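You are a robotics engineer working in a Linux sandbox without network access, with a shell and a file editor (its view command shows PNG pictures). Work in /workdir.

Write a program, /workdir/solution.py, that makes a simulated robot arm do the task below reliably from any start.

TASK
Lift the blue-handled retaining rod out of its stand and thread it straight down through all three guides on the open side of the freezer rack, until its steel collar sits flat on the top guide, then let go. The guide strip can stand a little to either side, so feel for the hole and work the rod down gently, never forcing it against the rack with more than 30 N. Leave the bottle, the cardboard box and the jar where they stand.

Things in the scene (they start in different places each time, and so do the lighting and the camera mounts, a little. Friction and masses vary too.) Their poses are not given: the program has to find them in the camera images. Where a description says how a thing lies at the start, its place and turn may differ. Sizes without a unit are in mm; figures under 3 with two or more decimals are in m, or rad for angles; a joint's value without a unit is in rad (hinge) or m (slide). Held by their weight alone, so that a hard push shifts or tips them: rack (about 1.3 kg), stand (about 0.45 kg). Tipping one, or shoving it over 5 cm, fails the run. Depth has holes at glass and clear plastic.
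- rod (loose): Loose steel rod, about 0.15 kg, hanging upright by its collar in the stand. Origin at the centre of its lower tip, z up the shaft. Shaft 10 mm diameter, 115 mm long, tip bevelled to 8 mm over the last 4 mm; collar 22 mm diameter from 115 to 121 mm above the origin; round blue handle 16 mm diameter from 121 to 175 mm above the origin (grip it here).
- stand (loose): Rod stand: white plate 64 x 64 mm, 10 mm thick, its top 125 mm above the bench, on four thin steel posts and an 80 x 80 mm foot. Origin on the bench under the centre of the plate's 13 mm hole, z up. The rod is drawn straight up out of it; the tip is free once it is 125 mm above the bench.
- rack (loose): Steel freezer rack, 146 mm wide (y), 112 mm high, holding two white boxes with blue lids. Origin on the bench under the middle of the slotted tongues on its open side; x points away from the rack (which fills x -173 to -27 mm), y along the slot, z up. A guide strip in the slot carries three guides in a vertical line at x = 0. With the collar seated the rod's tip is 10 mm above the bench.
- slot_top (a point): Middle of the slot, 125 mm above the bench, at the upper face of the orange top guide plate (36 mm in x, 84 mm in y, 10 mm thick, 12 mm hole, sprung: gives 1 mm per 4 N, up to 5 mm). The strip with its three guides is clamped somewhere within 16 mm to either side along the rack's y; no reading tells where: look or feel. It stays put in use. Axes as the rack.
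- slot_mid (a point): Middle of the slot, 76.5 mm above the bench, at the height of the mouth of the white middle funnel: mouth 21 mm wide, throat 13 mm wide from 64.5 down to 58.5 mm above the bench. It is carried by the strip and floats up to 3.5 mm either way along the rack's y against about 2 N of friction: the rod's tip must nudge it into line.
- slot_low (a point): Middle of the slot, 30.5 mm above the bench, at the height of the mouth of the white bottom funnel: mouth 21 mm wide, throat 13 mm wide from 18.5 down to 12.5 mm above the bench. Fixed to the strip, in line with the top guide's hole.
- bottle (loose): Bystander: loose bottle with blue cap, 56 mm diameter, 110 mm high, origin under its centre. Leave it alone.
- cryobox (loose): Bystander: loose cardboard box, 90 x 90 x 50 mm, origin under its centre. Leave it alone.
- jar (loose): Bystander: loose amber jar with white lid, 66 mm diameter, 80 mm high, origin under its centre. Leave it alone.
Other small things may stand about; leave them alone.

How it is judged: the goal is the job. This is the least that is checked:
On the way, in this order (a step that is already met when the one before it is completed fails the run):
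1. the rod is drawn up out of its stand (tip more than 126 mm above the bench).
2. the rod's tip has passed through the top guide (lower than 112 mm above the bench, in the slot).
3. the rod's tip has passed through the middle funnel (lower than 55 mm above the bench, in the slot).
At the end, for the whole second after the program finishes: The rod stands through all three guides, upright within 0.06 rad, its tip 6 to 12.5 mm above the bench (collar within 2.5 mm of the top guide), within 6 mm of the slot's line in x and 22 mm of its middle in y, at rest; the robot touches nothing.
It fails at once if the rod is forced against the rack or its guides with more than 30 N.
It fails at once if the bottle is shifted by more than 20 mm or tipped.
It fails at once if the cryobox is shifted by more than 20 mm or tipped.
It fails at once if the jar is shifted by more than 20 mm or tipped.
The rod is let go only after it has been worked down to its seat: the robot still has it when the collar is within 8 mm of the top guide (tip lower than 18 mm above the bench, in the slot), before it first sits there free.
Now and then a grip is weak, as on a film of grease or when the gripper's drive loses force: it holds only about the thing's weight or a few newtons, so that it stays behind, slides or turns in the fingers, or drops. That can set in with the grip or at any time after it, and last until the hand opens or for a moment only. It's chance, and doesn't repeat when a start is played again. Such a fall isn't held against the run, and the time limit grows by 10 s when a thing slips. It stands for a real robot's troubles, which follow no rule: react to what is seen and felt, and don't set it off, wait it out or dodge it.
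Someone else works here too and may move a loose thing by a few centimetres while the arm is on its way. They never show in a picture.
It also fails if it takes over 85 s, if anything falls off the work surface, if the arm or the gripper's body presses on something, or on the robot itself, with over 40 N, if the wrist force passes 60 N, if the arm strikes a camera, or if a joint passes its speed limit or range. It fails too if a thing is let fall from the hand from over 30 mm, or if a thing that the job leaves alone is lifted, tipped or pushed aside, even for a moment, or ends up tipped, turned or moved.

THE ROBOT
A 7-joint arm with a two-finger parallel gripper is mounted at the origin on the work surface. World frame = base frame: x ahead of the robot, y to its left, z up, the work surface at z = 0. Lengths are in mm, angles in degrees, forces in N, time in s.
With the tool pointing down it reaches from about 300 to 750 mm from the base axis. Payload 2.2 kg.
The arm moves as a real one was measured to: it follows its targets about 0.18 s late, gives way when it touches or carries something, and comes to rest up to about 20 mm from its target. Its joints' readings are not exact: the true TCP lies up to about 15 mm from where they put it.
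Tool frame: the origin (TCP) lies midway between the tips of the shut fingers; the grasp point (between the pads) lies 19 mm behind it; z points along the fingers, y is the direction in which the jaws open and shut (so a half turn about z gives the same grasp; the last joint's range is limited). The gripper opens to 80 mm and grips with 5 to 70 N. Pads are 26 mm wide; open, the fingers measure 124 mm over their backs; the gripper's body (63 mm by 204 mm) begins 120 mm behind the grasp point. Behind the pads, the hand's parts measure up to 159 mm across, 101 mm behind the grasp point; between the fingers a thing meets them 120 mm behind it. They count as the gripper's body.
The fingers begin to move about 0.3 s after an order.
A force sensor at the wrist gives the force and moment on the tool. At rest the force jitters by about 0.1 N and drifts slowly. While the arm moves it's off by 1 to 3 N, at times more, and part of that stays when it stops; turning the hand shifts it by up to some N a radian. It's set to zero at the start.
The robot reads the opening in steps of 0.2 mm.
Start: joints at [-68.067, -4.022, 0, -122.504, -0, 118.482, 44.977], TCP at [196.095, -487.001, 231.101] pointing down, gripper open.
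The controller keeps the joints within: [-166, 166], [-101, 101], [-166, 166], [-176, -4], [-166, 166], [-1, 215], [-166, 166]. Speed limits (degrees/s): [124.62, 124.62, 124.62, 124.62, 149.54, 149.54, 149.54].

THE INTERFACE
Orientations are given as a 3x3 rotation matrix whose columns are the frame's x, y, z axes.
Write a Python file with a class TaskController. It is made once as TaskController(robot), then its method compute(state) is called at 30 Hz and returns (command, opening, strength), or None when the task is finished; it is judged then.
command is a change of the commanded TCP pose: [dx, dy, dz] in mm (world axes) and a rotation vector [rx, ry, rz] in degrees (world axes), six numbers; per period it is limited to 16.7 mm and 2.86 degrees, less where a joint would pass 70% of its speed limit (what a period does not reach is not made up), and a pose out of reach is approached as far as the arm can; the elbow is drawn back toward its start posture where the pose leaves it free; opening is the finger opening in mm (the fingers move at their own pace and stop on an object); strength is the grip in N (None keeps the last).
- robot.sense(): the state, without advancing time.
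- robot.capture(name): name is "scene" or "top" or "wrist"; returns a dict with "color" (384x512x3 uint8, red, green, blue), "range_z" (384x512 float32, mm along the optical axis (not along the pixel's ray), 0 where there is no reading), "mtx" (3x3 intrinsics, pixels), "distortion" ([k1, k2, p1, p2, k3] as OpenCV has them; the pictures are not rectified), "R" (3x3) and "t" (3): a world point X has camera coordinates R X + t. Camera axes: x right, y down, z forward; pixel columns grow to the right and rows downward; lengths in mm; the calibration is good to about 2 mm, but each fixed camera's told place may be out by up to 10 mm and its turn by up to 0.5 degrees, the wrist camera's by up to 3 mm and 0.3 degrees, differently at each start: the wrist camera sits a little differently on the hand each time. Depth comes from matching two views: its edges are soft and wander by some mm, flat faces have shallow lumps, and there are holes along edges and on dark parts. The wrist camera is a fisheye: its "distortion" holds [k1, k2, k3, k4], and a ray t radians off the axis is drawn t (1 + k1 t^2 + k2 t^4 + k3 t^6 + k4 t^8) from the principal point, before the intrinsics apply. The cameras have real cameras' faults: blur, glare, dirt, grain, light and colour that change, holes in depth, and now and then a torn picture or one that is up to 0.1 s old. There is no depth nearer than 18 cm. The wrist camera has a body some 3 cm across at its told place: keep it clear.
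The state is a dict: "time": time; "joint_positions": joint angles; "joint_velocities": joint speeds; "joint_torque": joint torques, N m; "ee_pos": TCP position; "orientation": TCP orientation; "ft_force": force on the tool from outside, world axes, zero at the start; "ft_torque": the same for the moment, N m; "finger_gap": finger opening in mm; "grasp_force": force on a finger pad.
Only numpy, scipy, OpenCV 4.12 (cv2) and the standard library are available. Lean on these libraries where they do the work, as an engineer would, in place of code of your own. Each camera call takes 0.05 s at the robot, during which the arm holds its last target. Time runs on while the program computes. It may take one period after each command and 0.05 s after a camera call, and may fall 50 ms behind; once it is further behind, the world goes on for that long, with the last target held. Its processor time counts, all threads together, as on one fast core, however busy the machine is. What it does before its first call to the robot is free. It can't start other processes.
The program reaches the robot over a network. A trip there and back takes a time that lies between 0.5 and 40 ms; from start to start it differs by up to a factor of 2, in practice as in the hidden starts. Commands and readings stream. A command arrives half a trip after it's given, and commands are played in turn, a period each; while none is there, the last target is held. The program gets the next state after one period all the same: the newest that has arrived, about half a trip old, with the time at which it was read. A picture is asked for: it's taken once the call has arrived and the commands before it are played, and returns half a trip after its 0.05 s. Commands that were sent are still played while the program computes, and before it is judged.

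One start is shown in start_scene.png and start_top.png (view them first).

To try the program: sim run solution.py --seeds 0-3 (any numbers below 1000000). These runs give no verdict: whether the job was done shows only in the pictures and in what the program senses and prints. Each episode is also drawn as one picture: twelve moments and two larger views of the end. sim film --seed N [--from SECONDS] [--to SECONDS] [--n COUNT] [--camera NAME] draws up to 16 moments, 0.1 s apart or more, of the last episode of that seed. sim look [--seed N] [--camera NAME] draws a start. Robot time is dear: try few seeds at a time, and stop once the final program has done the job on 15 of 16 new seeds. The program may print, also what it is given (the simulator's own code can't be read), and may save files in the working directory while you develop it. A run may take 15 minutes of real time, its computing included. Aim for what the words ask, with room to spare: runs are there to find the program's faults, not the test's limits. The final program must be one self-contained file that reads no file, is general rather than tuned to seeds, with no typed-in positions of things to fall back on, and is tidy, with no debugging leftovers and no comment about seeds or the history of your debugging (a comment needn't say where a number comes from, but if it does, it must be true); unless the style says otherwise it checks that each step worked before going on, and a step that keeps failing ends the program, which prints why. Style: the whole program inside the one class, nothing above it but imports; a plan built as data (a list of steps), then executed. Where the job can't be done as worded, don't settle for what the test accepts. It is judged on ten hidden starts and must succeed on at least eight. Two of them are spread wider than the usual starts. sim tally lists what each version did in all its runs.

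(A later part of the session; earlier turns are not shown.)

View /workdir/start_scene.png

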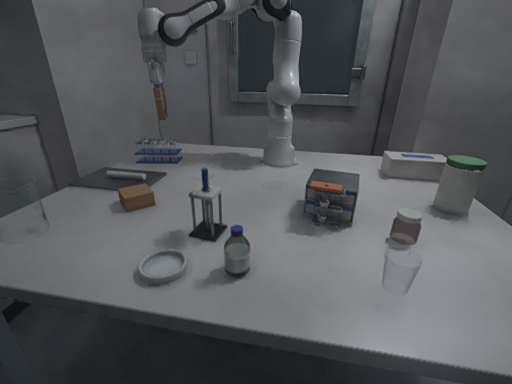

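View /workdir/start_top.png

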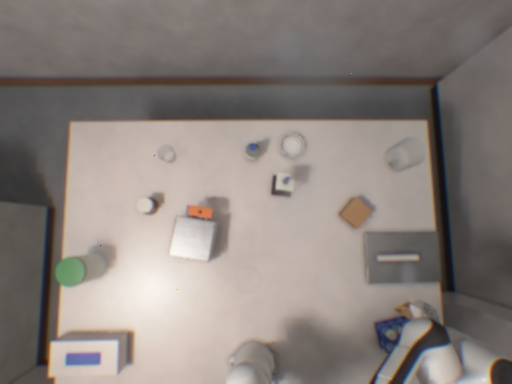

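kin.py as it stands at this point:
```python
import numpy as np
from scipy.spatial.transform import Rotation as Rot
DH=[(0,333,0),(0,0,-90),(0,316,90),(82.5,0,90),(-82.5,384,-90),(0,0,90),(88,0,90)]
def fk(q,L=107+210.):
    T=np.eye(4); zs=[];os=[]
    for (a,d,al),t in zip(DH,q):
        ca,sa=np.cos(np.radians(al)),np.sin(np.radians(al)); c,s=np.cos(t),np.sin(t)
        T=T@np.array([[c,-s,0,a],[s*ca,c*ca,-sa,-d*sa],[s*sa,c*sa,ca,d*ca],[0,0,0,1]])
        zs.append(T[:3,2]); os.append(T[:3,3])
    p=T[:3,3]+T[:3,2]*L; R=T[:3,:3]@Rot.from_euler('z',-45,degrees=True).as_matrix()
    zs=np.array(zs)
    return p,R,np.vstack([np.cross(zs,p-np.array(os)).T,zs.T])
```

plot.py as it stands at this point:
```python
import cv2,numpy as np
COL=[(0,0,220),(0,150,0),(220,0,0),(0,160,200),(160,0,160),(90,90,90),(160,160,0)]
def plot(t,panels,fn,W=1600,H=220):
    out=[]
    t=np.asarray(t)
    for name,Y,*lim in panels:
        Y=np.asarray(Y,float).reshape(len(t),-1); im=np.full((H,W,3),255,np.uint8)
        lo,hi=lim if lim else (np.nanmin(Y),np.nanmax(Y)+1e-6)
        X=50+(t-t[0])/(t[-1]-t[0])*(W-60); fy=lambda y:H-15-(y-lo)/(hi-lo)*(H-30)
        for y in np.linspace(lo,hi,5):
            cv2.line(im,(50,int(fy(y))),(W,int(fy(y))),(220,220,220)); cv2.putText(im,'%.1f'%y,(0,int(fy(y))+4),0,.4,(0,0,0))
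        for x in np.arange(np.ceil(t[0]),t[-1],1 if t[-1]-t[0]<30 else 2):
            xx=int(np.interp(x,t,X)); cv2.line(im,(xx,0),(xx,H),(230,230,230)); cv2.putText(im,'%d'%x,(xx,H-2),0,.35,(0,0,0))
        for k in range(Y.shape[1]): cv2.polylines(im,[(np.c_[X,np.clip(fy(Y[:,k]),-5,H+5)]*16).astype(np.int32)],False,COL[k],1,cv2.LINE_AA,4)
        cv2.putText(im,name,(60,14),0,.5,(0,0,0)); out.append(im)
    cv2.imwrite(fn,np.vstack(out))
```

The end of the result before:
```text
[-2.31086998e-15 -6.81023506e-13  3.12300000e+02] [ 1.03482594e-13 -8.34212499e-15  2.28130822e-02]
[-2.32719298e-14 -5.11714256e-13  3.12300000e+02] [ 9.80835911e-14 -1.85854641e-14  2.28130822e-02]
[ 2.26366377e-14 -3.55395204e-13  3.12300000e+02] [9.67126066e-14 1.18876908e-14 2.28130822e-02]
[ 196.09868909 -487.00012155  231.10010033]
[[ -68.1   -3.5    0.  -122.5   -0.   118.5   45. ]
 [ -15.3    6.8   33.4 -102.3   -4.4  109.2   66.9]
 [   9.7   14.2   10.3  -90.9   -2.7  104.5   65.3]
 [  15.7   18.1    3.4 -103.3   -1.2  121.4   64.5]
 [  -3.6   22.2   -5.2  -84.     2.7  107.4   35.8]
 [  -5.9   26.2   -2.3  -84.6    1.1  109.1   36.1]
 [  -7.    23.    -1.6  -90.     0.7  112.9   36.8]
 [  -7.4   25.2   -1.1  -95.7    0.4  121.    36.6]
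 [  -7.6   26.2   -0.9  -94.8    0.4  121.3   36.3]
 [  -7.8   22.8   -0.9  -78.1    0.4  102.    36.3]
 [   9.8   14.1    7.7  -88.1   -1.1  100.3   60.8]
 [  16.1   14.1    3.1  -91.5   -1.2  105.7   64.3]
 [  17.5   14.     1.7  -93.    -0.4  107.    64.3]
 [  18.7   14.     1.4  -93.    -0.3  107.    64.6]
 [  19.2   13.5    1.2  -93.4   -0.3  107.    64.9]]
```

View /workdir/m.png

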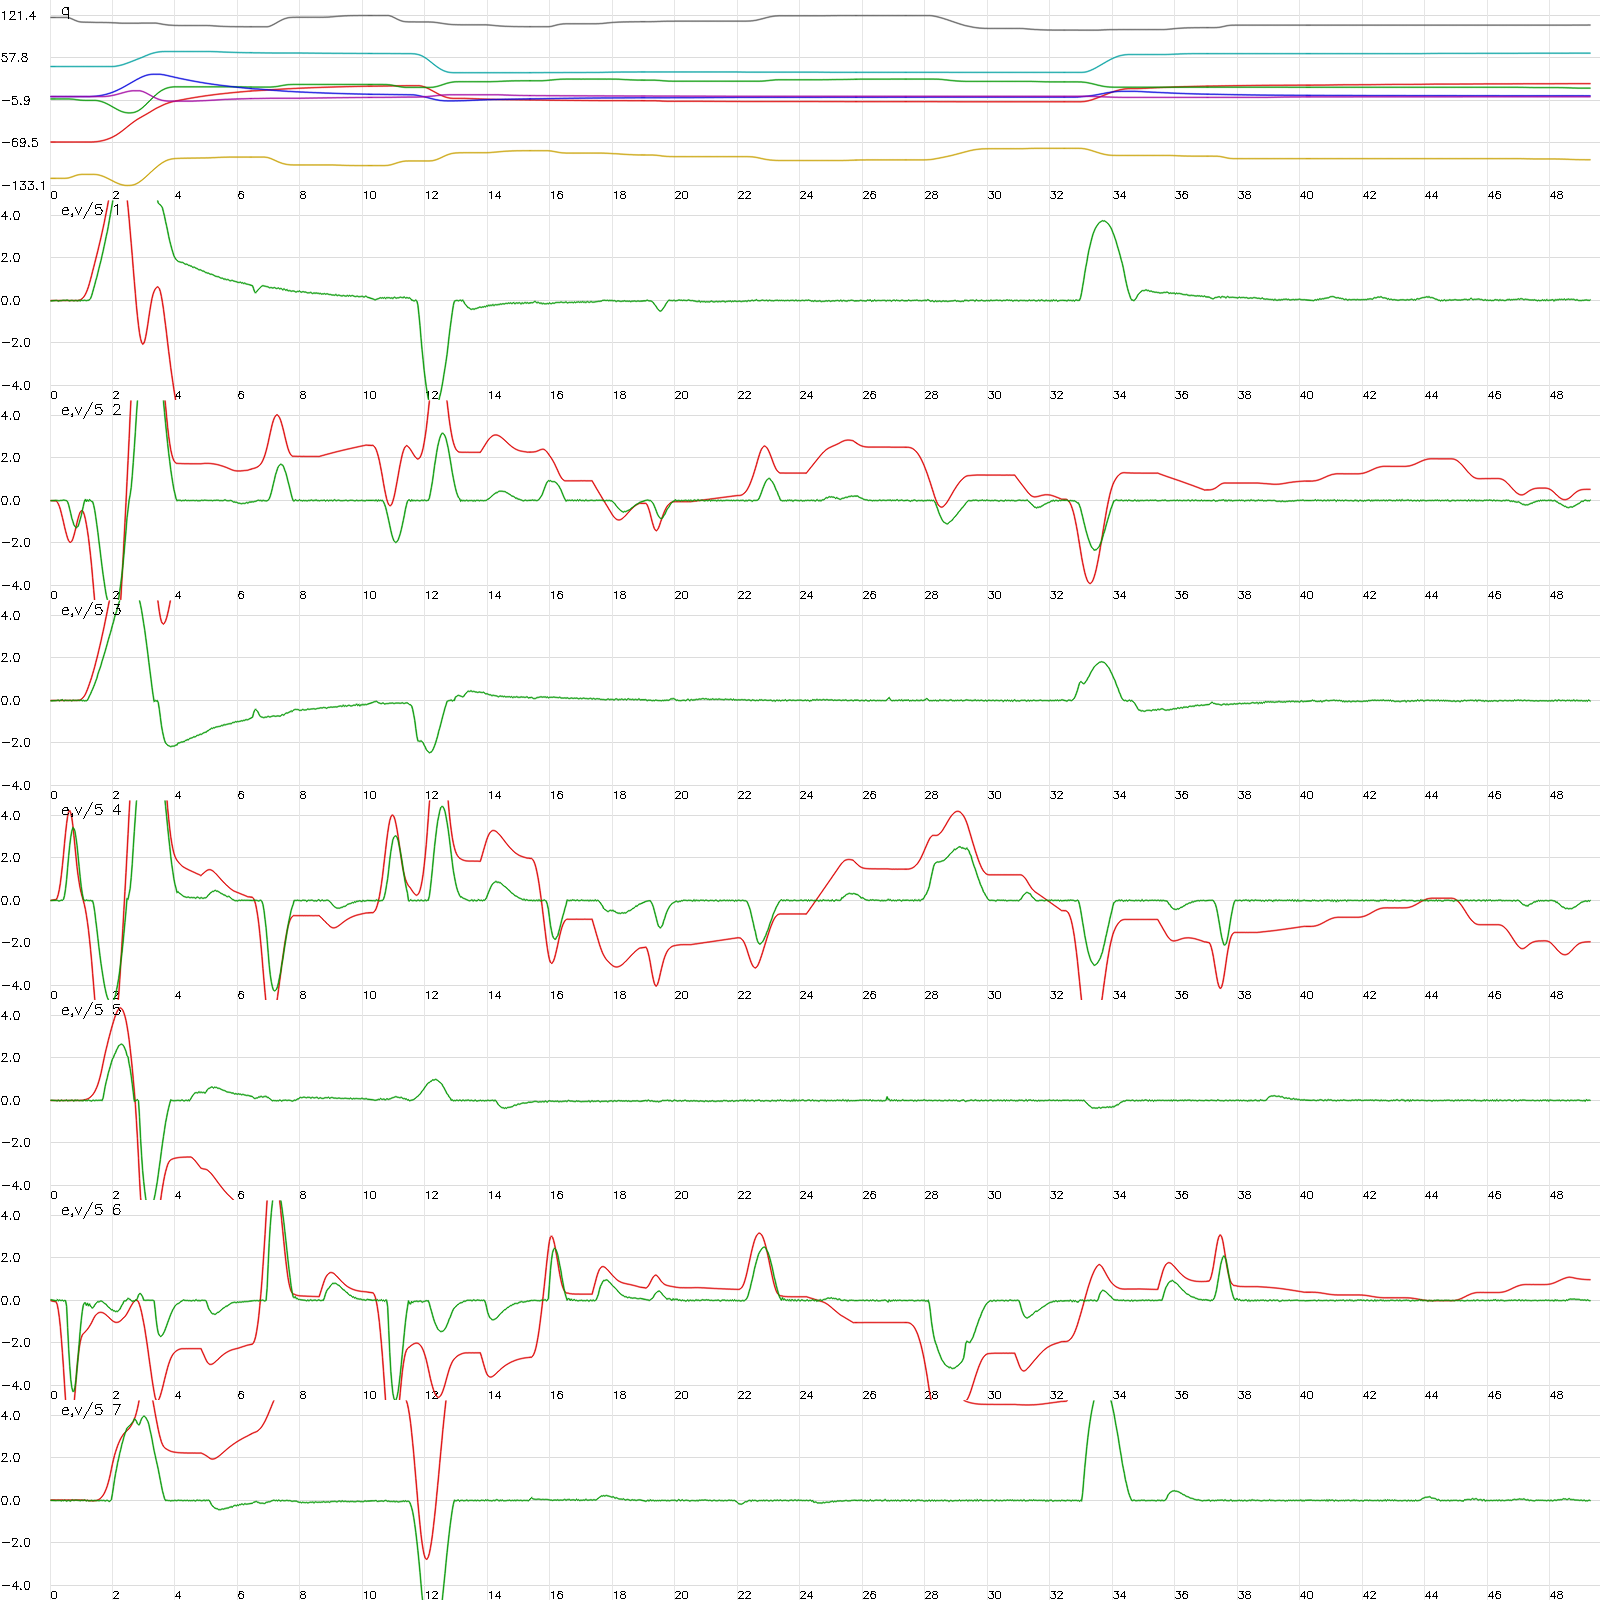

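```bash
cd /workdir; cat > v2.py <<'E'
import pickle,numpy as np
from kin import *
from plot import plot
log,pics=pickle.load(open('data/p1_34087.pkl','rb'))
A=lambda k:np.array([l[k] for l in log])
Q=np.radians(A('joint_positions')); L=312.3
def sim(gain,mode):
  q=Q[0].copy(); QC=[]
  for l in log:
    for it in range(2):
        p,R,J=fk(q,L); e=np.r_[(l['pc']-p)/1000,Rot.from_matrix(l['Rc']@R.T).as_rotvec()]; J[:3]/=1000
        Jp=np.linalg.pinv(J); N=np.eye(7)-Jp@J
        q=q+Jp@e+(gain*N[:,2]*(-q[2])/(N[2,2] if mode else 1) if it==0 else 0)
    QC.append(q)
  return np.degrees(np.array(QC)-Q)
V=A('joint_velocities'); best=None
for mode in (0,1):
 for gain in (0.008,0.01,0.012,0.015,0.02,0.025,0.03,0.04):
    E=sim(gain,mode); c=np.abs(E[:,2]-0.15*V[:,2]).mean(); print(mode,gain,c)
    if best is None or c<best[0]: best=(c,E)
E=best[1]
plot(A('time'),[('e,v/5 %d'%(i+1),np.c_[E[:,i],V[:,i]/5,E[:,i]-0.17*np.roll(V[:,i],-2)],-3,3) for i in range(7)],'m.png',H=220)
E
python3 v2.py
```

View /workdir/m.png

```text
0 0.008 5.321748612864663
0 0.01 3.8190647566134084
0 0.012 2.815967028612535
0 0.015 1.8581824704942091
0 0.02 1.0200205356666057
0 0.025 0.9794999444964767
0 0.03 1.4643087610772396
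0 0.04 2.1332574118469014
1 0.008 1.6402487726096102
1 0.01 0.9570863194899089
1 0.012 0.7458901557348194
1 0.015 1.386623370807155
1 0.02 2.100498576754546
1 0.025 2.5500171914316327
1 0.03 2.8536748074773937
1 0.04 3.2335650219396257
```

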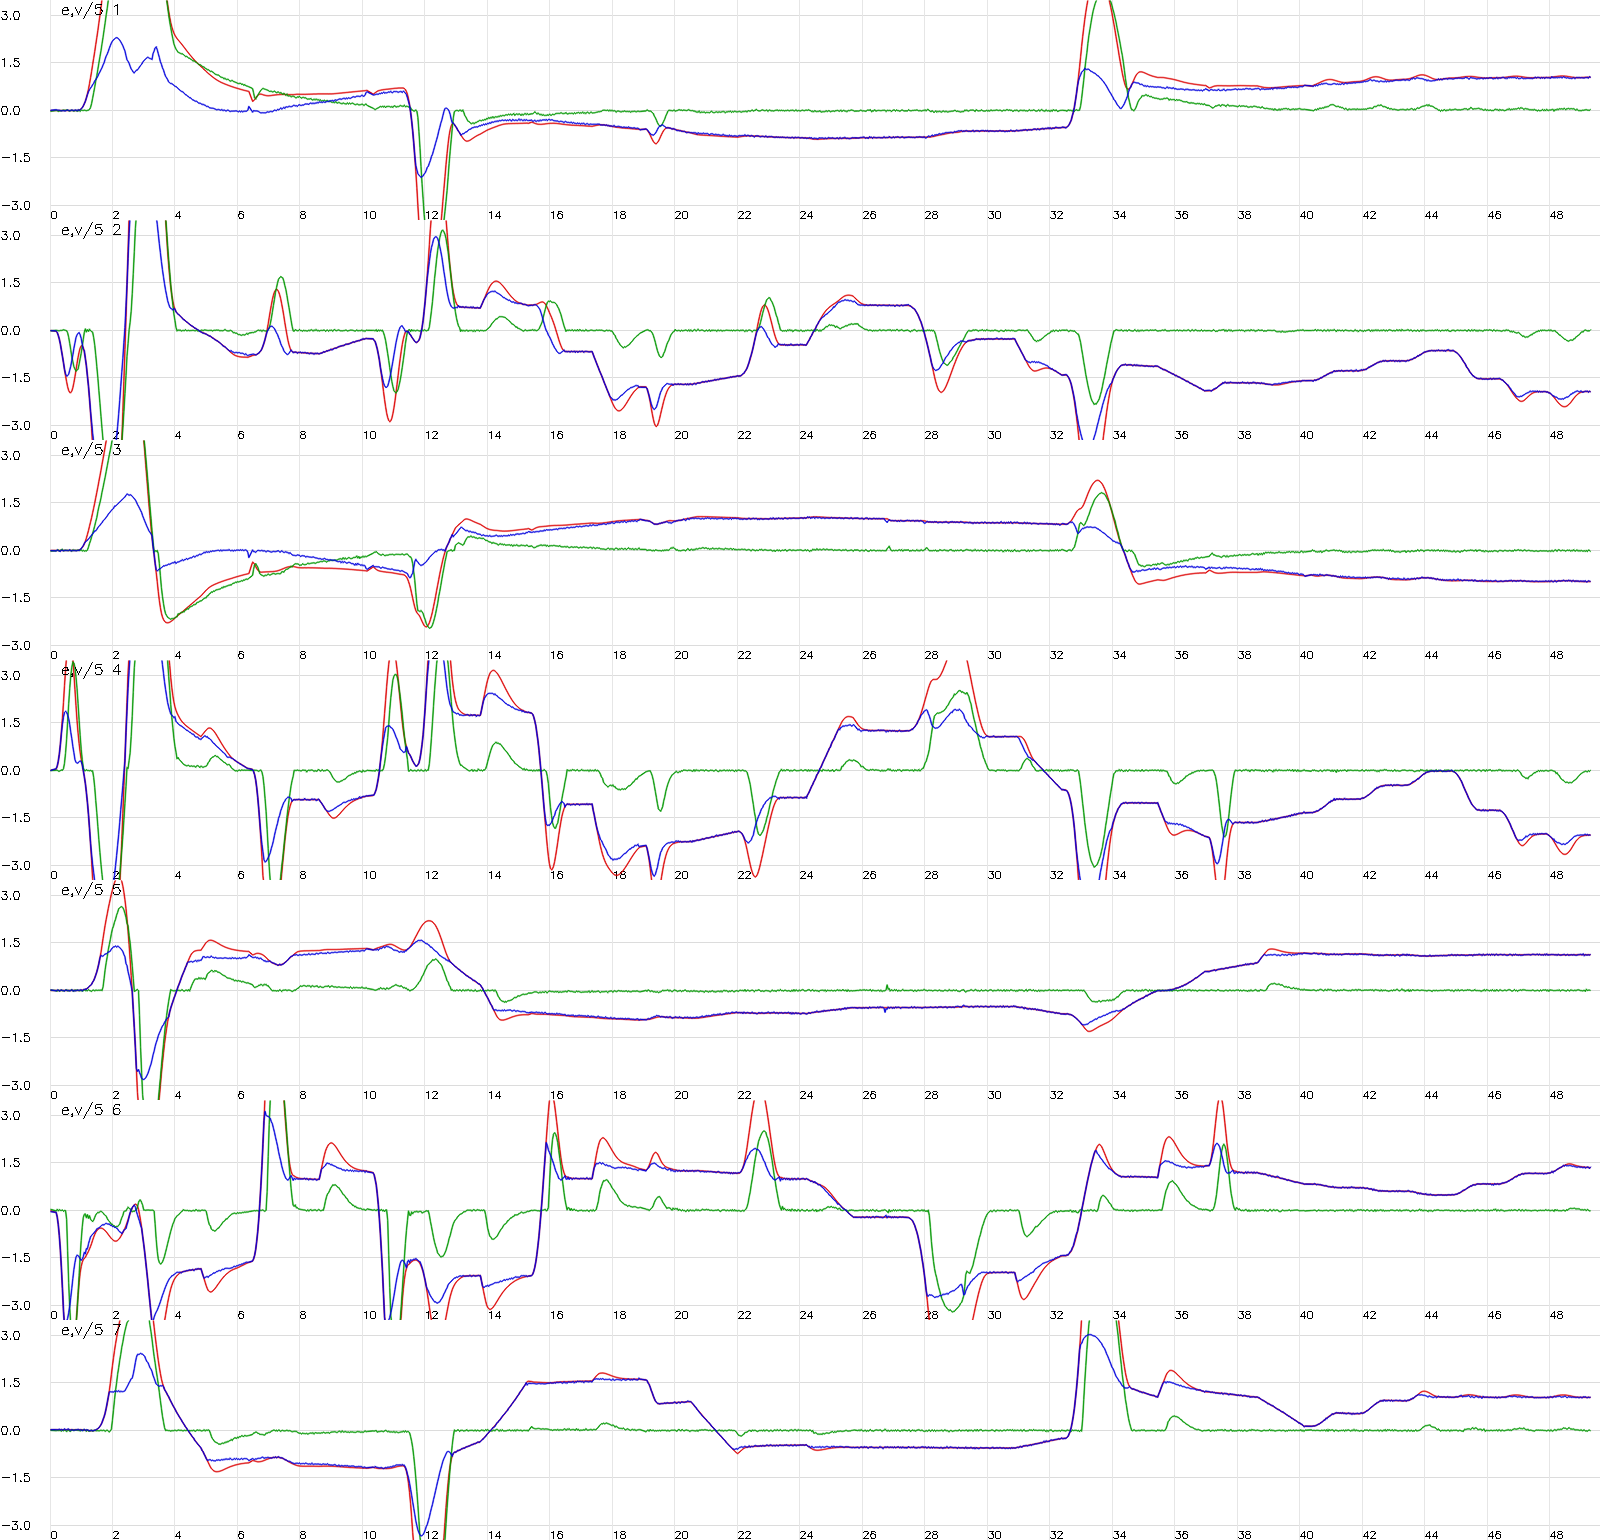

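```bash
cd /workdir; cat > v3.py <<'E'
import pickle,numpy as np
from kin import *
from plot import plot
from scipy.optimize import least_squares
D=[]
for f in ('34087','58147'):
  log,pics=pickle.load(open('data/p1_%s.pkl'%f,'rb'))
  A=lambda k:np.array([l[k] for l in log])
  Q=np.radians(A('joint_positions')); L=312.3
  q=Q[0].copy(); QC=[]
  for l in log:
    for it in range(2):
        p,R,J=fk(q,L); e=np.r_[(l['pc']-p)/1000,Rot.from_matrix(l['Rc']@R.T).as_rotvec()]; J[:3]/=1000
        Jp=np.linalg.pinv(J); N=np.eye(7)-Jp@J
        q=q+Jp@e+(0.0113*N[:,2]*(-q[2])/(N[2,2]) if it==0 else 0)
    QC.append(q)
  D.append((np.array(QC),Q,np.radians(A('joint_velocities')),A('time'),A('joint_torque')))
Kq=np.array([40,30,50,25,35,25,10.]);Kd=np.array([4,6,5,5,3,2,1.]);Kx=np.array([400,400,400,15,15,15.]);Kxd=np.array([37,37,37,2,2,2.])
def JJ(Q,L):
    J=np.array([fk(q,L)[2] for q in Q]); J[:,:3]/=1000; return J
QC,Q,V,t,TQ=D[0]
def tau(J,E,V,Kq,Kd,Kx,Kxd):
    return Kq*E-Kd*V+np.einsum('nij,ni->nj',J,Kx*np.einsum('nij,nj->ni',J,E)-Kxd*np.einsum('nij,nj->ni',J,V))
for L in (107,210,312.3):
 J=JJ(Q,L)
 for lag in (1,2,3):
  E=np.roll(QC,lag,0)-Q
  ok=(abs(V)>np.radians(.6))&(t[:,None]>4.5)&((t[:,None]<26)|(t[:,None]>30))
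  def res(x):
    T=tau(J,E,V,Kq,Kd*x[2],np.r_[[x[0]]*3,[x[1]]*3],Kxd*x[3])
    return ((T-x[4:11]*np.sign(V)-x[11:18])*ok)[:,[1,3,5]].ravel()
  r=least_squares(res,np.r_[400,15,1,1,np.ones(7),np.zeros(7)]); print(L,lag,r.cost,r.x.round(2))
J=JJ(Q,107); E=np.roll(QC,2,0)-Q
T=tau(J,E,V,Kq,Kd,Kx,Kxd)
plot(t,[('tau,v %d'%(i+1),np.c_[T[:,i],np.degrees(V[:,i])/5,TQ[:,i]-np.median(TQ[:,i])],-3,3) for i in range(7)],'m.png',H=220)
E
python3 v3.py
```

View /workdir/m.png

```text
107 1 44.19079360085178 [-33.92  -3.35   1.47  -0.49   2.18   0.51   1.61   0.65   0.64   0.77
   1.     0.    -0.18   0.    -0.16  -0.    -0.16   0.  ]
107 2 32.01268942701295 [-25.13  -3.75   1.33  -0.42   0.71   0.52  -0.37   0.66  -4.2    0.73
   1.     0.    -0.21   0.    -0.15   0.    -0.16   0.  ]
107 3 23.651414891597515 [-12.17  -4.11   1.17  -0.34   0.78   0.55   1.34   0.68   1.57   0.68
   1.    -0.    -0.25   0.    -0.13   0.    -0.16   0.  ]
210 1 44.05975179225702 [-37.85  -3.4    1.47  -0.51   1.     0.5    1.04   0.66   0.99   0.76
   1.    -0.    -0.18  -0.    -0.16   0.    -0.14   0.  ]
210 2 32.06337221662501 [-29.32  -3.75   1.33  -0.43   1.     0.51   0.99   0.67   1.     0.72
   1.    -0.    -0.21   0.    -0.14   0.    -0.15   0.  ]
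210 3 23.857557234156943 [-16.23  -4.06   1.18  -0.35   1.     0.53   1.     0.68   1.     0.68
   1.    -0.    -0.24   0.    -0.13   0.    -0.15   0.  ]
312.3 1 44.54107249621559 [-40.1   -3.16   1.47  -0.5    0.28   0.49   1.62   0.67   4.7    0.75
   1.    -0.    -0.18   0.    -0.15   0.    -0.13   0.  ]
312.3 2 32.60768264233347 [-32.17  -3.56   1.33  -0.43   0.48   0.5    0.89   0.67  -0.98   0.71
   1.    -0.    -0.2    0.    -0.14   0.    -0.14   0.  ]
312.3 3 24.48310557151548 [-20.06  -3.98   1.17  -0.36   1.     0.51   1.     0.68   1.     0.67
   1.    -0.    -0.23  -0.    -0.13  -0.    -0.14   0.  ]
```

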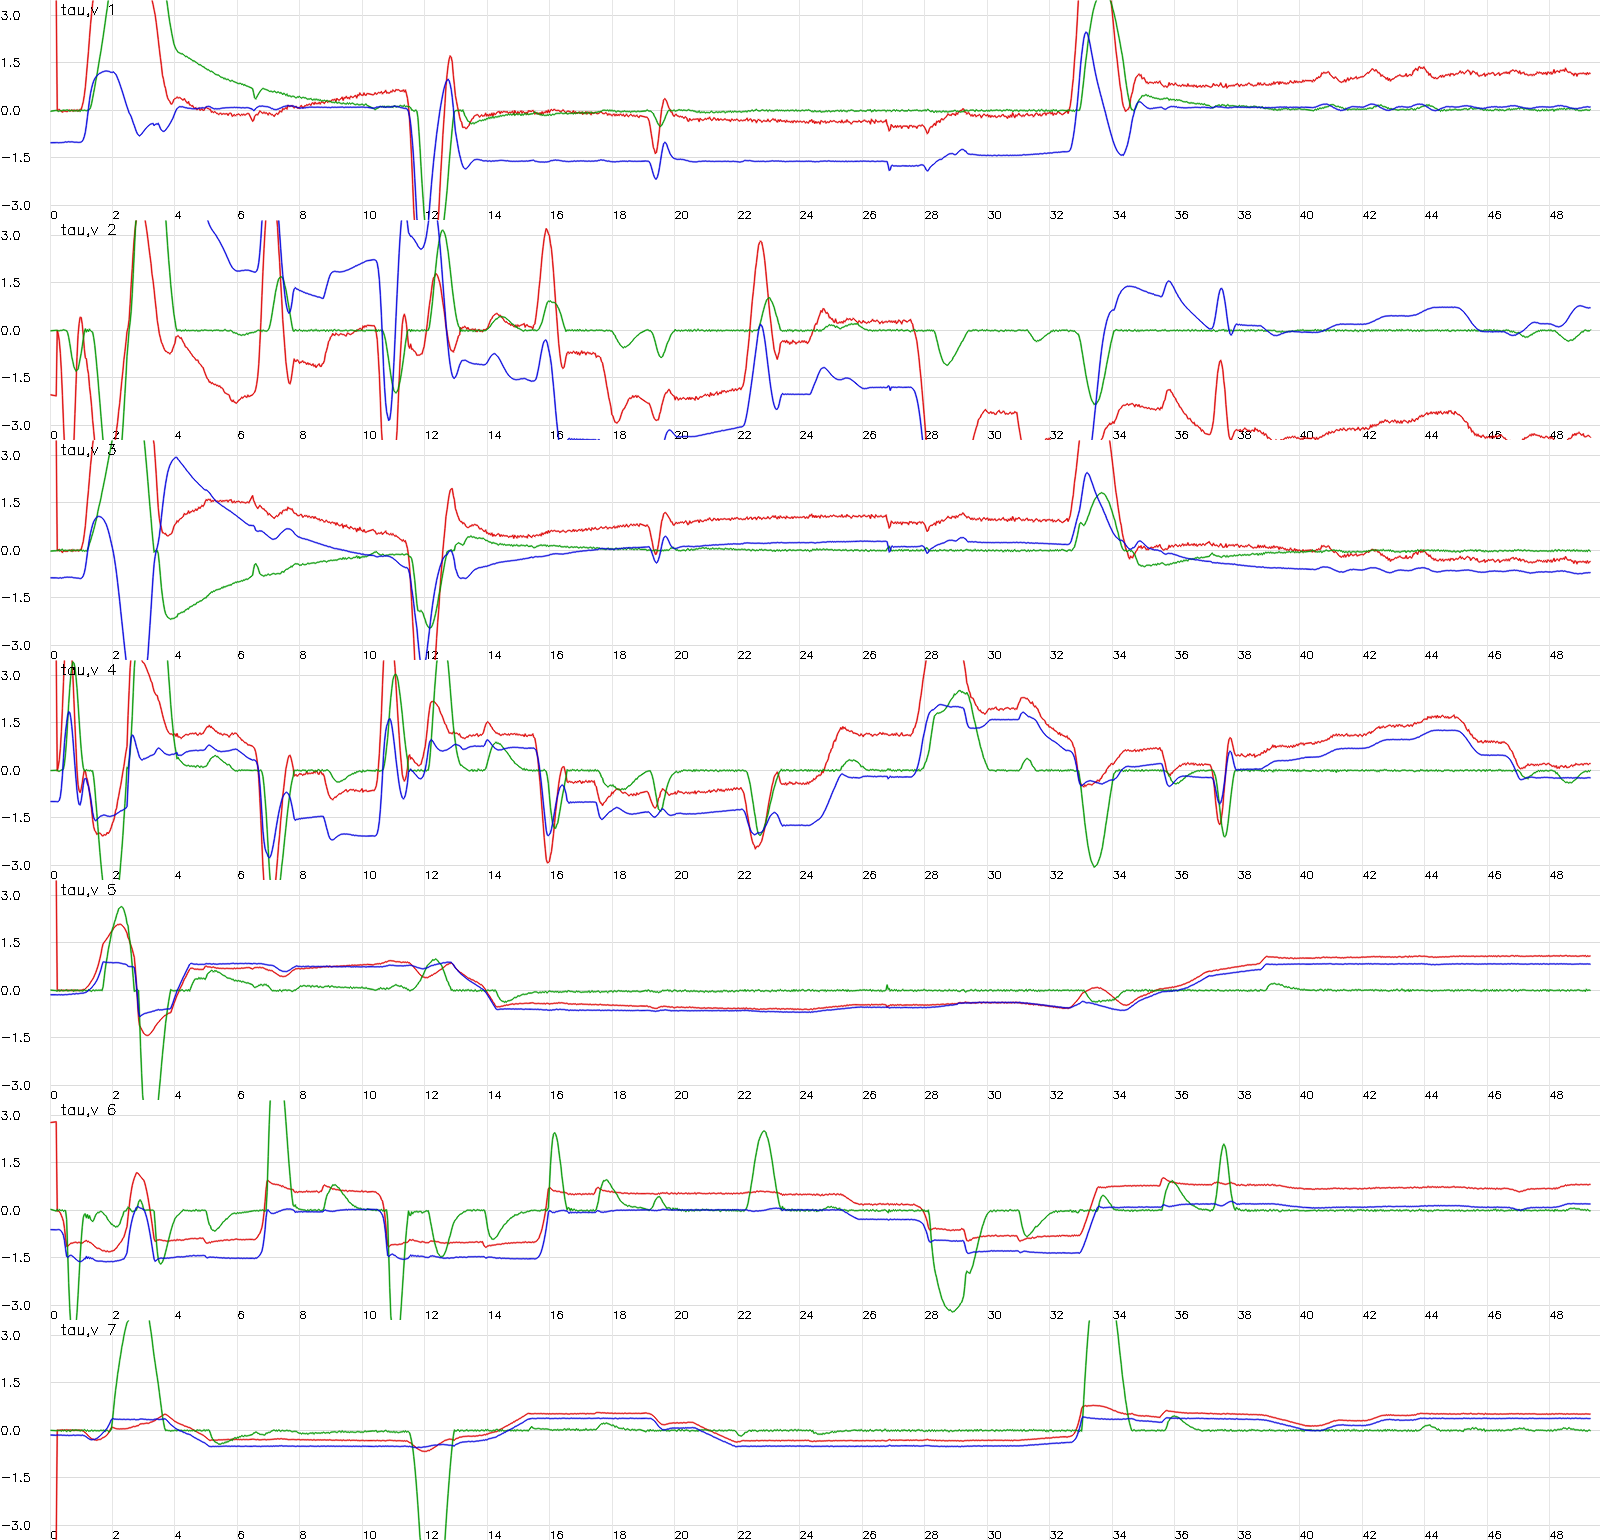

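```bash
cd /workdir; cat >> kin.py <<'E'
def frames(q):
    T=np.eye(4); out=[]
    for (a,d,al),t in zip(DH,q):
        ca,sa=np.cos(np.radians(al)),np.sin(np.radians(al)); c,s=np.cos(t),np.sin(t)
        T=T@np.array([[c,-s,0,a/1000],[s*ca,c*ca,-sa,-d*sa/1000],[s*sa,c*sa,ca,d*ca/1000],[0,0,0,1]]); out.append(T)
    return out
def greg(q):
    F=frames(q); Y=np.zeros((7,28)); g=np.array([0,0,9.81])
    for k in range(7):
        for j in range(k+1):
            w=np.cross(g,F[j][:3,2])
            Y[j,4*k]=w@(F[k][:3,3]-F[j][:3,3]); Y[j,4*k+1:4*k+4]=w@F[k][:3,:3]
    return Y
E
cat > v4.py <<'E'
exec(open('v3.py').read().split('QC,Q,V,t,TQ=D[0]')[0])
for di in (0,1):
 QC,Q,V,t,TQ=D[di]
 G=np.array([greg(q) for q in Q])
 for L in (107,160,210):
  J=JJ(Q,L); nv=np.array([np.linalg.svd(j)[2][-1] for j in J])
  Kn=nv*Kq; Kn/=np.linalg.norm(Kn,axis=1)[:,None]; P=np.eye(7)-Kn[:,:,None]*Kn[:,None,:]
  for lag in (1,1.5,2,2.5,3,3.5,4):
    n=np.arange(len(Q)); E=np.array([np.interp(n-lag,n,QC[:,i]) for i in range(7)]).T-Q
    JE=np.einsum('nij,nj->ni',J,E);JV=np.einsum('nij,nj->ni',J,V)
    cols=[np.eye(7)*E[:,None,:],-np.eye(7)*V[:,None,:]]
    for X in (JE,-JV):
        cols+=[np.einsum('nij,ni->nj',J[:,s],X[:,s])[...,None] for s in (slice(0,3),slice(3,6))]
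    M=np.concatenate(cols+[G],2); ok=t>4.5
    M2=(P@M)[ok].reshape(-1,M.shape[2]); y=np.einsum('nij,nj->ni',P,TQ)[ok].ravel()
    x=np.linalg.lstsq(M2,y,rcond=1e-7)[0]; print(di,L,lag,np.std(M2@x-y).round(4),x[:18].round(1).tolist())
E
python3 v4.py
```

```text
0 107 1 0.1526 [23.9, 33.7, -22.0, 24.7, 28.7, 21.5, 7.0, 6.6, 7.7, 16.5, 6.7, 2.6, 2.8, 1.2, 225.8, 16.1, 25.9, 2.4]
0 107 1.5 0.1326 [27.2, 33.4, -12.5, 25.1, 29.2, 22.2, 7.2, 6.4, 7.6, 16.0, 6.6, 2.7, 2.7, 1.1, 251.2, 16.1, 28.2, 2.3]
0 107 2 0.11 [32.0, 32.8, -0.0, 25.3, 29.9, 22.8, 7.2, 6.3, 7.5, 15.0, 6.4, 2.8, 2.6, 1.0, 281.0, 16.1, 30.7, 2.2]
0 107 2.5 0.0883 [37.1, 31.9, 12.8, 25.5, 30.6, 23.3, 7.1, 6.0, 7.3, 13.5, 6.1, 2.9, 2.4, 0.9, 311.7, 16.2, 32.4, 2.1]
0 107 3 0.0659 [44.1, 30.7, 28.9, 25.6, 31.6, 23.7, 6.9, 5.8, 7.0, 11.2, 5.8, 3.1, 2.2, 0.7, 347.0, 16.4, 34.1, 2.0]
0 107 3.5 0.0516 [50.6, 29.5, 44.0, 25.5, 32.5, 23.9, 6.6, 5.4, 6.8, 8.4, 5.4, 3.1, 1.9, 0.5, 380.5, 16.6, 34.3, 1.9]
0 107 4 0.0534 [58.3, 28.0, 61.5, 25.4, 33.6, 24.1, 6.2, 5.0, 6.6, 4.6, 5.1, 3.1, 1.6, 0.3, 417.0, 16.9, 34.0, 1.7]
0 160 1 0.1537 [25.1, 38.2, -9.2, 23.2, 31.8, 22.4, 8.3, 6.9, 8.4, 16.1, 6.3, 1.2, 3.0, 1.4, 219.5, 14.5, 25.0, 2.4]
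0 160 1.5 0.1345 [28.5, 38.4, 2.1, 23.4, 32.4, 23.3, 8.7, 6.9, 8.4, 15.3, 6.2, 1.4, 3.0, 1.4, 243.6, 14.2, 27.1, 2.3]
0 160 2 0.1134 [33.6, 38.5, 16.8, 23.5, 33.3, 24.1, 9.0, 6.9, 8.3, 14.0, 6.0, 1.6, 2.9, 1.3, 271.7, 14.0, 29.3, 2.2]
0 160 2.5 0.0939 [39.1, 38.4, 31.8, 23.5, 34.2, 24.7, 9.2, 6.9, 8.2, 12.1, 5.7, 1.9, 2.7, 1.1, 300.4, 13.7, 30.8, 2.1]
0 160 3 0.076 [46.4, 38.0, 50.5, 23.3, 35.4, 25.3, 9.3, 6.9, 8.1, 9.3, 5.4, 2.2, 2.5, 1.0, 333.1, 13.6, 32.2, 2.0]
0 160 3.5 0.0674 [53.3, 37.6, 67.7, 23.1, 36.5, 25.7, 9.3, 6.7, 7.9, 6.0, 5.0, 2.4, 2.2, 0.8, 363.7, 13.5, 32.1, 1.9]
0 160 4 0.0726 [61.4, 37.1, 87.4, 22.8, 37.9, 26.1, 9.2, 6.4, 7.7, 1.6, 4.6, 2.5, 1.8, 0.6, 396.5, 13.4, 31.4, 1.8]
0 210 1 0.1621 [27.9, 42.0, 4.8, 22.3, 34.2, 23.0, 9.7, 7.4, 8.8, 16.1, 6.0, 0.3, 3.2, 1.7, 209.7, 12.8, 23.6, 2.3]
0 210 1.5 0.1455 [31.7, 42.8, 17.9, 22.4, 34.9, 23.9, 10.3, 7.5, 8.9, 15.1, 5.9, 0.5, 3.1, 1.6, 231.9, 12.2, 25.4, 2.2]
0 210 2 0.1285 [37.2, 43.4, 34.4, 22.3, 35.9, 24.8, 10.9, 7.7, 8.9, 13.5, 5.6, 0.9, 3.0, 1.6, 257.6, 11.6, 27.3, 2.1]
0 210 2.5 0.1148 [43.0, 43.9, 51.1, 22.2, 36.9, 25.5, 11.3, 7.9, 8.8, 11.4, 5.4, 1.2, 2.8, 1.4, 283.4, 11.2, 28.4, 2.0]
0 210 3 0.105 [50.7, 44.2, 71.4, 21.9, 38.3, 26.1, 11.7, 8.1, 8.7, 8.3, 5.1, 1.6, 2.6, 1.3, 312.3, 10.7, 29.4, 1.9]
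0 210 3.5 0.1036 [57.8, 44.4, 90.0, 21.6, 39.6, 26.6, 11.9, 8.0, 8.6, 4.6, 4.7, 1.9, 2.3, 1.1, 338.8, 10.3, 28.9, 1.9]
0 210 4 0.112 [66.0, 44.6, 110.5, 21.2, 41.1, 27.0, 12.1, 7.9, 8.4, -0.0, 4.3, 2.1, 2.0, 0.9, 366.6, 10.0, 27.9, 1.8]
1 107 1 0.1522 [42.5, 41.6, 41.4, 24.5, 38.9, 24.7, 15.7, 14.8, 10.4, 11.5, 6.4, 5.9, 3.7, 2.7, 190.0, 5.2, 21.4, 0.6]
1 107 1.5 0.1332 [42.1, 40.2, 42.1, 24.7, 38.5, 25.2, 15.4, 13.7, 9.8, 9.8, 6.3, 5.4, 3.5, 2.5, 218.1, 6.2, 24.6, 0.9]
1 107 2 0.1122 [41.4, 38.5, 42.0, 24.8, 38.0, 25.6, 14.9, 12.4, 9.3, 7.8, 6.1, 4.9, 3.3, 2.2, 251.4, 7.5, 28.2, 1.2]
1 107 2.5 0.0919 [39.5, 36.5, 40.3, 24.9, 37.4, 25.8, 14.3, 10.8, 8.7, 5.5, 5.9, 4.4, 3.1, 1.9, 286.0, 8.9, 30.8, 1.4]
1 107 3 0.0711 [37.0, 34.2, 37.2, 25.0, 36.8, 25.8, 13.5, 9.0, 8.0, 2.9, 5.7, 3.9, 2.7, 1.6, 325.5, 10.6, 33.4, 1.6]
1 107 3.5 0.0563 [33.3, 32.0, 32.5, 25.1, 36.1, 25.7, 12.7, 7.0, 7.5, 0.4, 5.5, 3.5, 2.4, 1.3, 363.1, 12.2, 34.4, 1.6]
1 107 4 0.0528 [29.0, 29.6, 26.4, 25.2, 35.4, 25.5, 11.8, 4.9, 6.9, -2.2, 5.2, 3.0, 2.0, 1.1, 402.5, 14.0, 34.6, 1.5]
1 160 1 0.161 [54.7, 46.1, 67.2, 23.2, 40.6, 26.3, 16.9, 17.9, 11.2, 14.3, 6.1, 6.8, 4.0, 2.9, 178.4, 3.0, 19.7, 0.0]
1 160 1.5 0.143 [57.2, 45.4, 73.4, 23.1, 40.4, 27.0, 16.8, 17.4, 10.8, 12.8, 5.8, 6.5, 3.9, 2.6, 205.2, 3.6, 22.8, 0.3]
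1 160 2 0.1233 [60.2, 44.4, 80.2, 23.0, 40.1, 27.7, 16.4, 16.8, 10.3, 11.0, 5.6, 6.2, 3.8, 2.4, 237.1, 4.6, 26.2, 0.6]
1 160 2.5 0.1047 [62.6, 43.2, 86.0, 22.8, 39.8, 28.2, 16.0, 15.9, 9.8, 8.8, 5.4, 5.9, 3.5, 2.1, 270.1, 5.7, 28.7, 0.9]
1 160 3 0.0867 [65.3, 41.7, 91.7, 22.7, 39.4, 28.5, 15.4, 14.8, 9.3, 6.2, 5.2, 5.7, 3.2, 1.8, 307.7, 7.2, 31.2, 1.1]
1 160 3.5 0.075 [66.9, 40.3, 95.7, 22.6, 39.0, 28.7, 14.7, 13.4, 8.8, 3.4, 4.9, 5.4, 2.9, 1.5, 342.9, 8.5, 32.0, 1.1]
1 160 4 0.073 [68.5, 38.8, 99.1, 22.4, 38.5, 28.7, 14.0, 11.8, 8.3, 0.4, 4.7, 5.3, 2.5, 1.2, 379.3, 10.0, 32.0, 1.0]
1 210 1 0.1719 [65.8, 49.7, 89.9, 22.5, 41.4, 27.2, 18.1, 20.5, 11.6, 16.8, 5.7, 7.4, 4.3, 3.1, 164.0, 0.8, 17.6, -0.6]
1 210 1.5 0.1559 [70.7, 49.5, 100.7, 22.2, 41.4, 28.2, 18.1, 20.5, 11.3, 15.6, 5.5, 7.2, 4.2, 2.8, 188.8, 1.1, 20.5, -0.3]
1 210 2 0.1388 [76.9, 49.1, 113.3, 21.9, 41.2, 29.0, 18.0, 20.5, 10.9, 14.0, 5.3, 7.1, 4.0, 2.5, 218.0, 1.8, 23.6, -0.0]
1 210 2.5 0.1238 [82.9, 48.5, 125.2, 21.7, 41.0, 29.7, 17.7, 20.2, 10.5, 12.0, 5.0, 7.0, 3.8, 2.2, 248.0, 2.5, 25.8, 0.2]
1 210 3 0.1104 [89.9, 47.8, 138.1, 21.4, 40.7, 30.1, 17.3, 19.7, 10.1, 9.5, 4.8, 7.0, 3.5, 1.9, 281.6, 3.6, 27.9, 0.3]
1 210 3.5 0.1034 [95.8, 47.0, 149.0, 21.1, 40.3, 30.5, 16.8, 18.7, 9.6, 6.7, 4.5, 6.9, 3.1, 1.6, 312.6, 4.6, 28.4, 0.4]
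1 210 4 0.1043 [102.0, 46.3, 159.4, 20.9, 39.9, 30.7, 16.3, 17.4, 9.2, 3.5, 4.3, 6.9, 2.7, 1.3, 343.6, 5.7, 28.1, 0.2]
```

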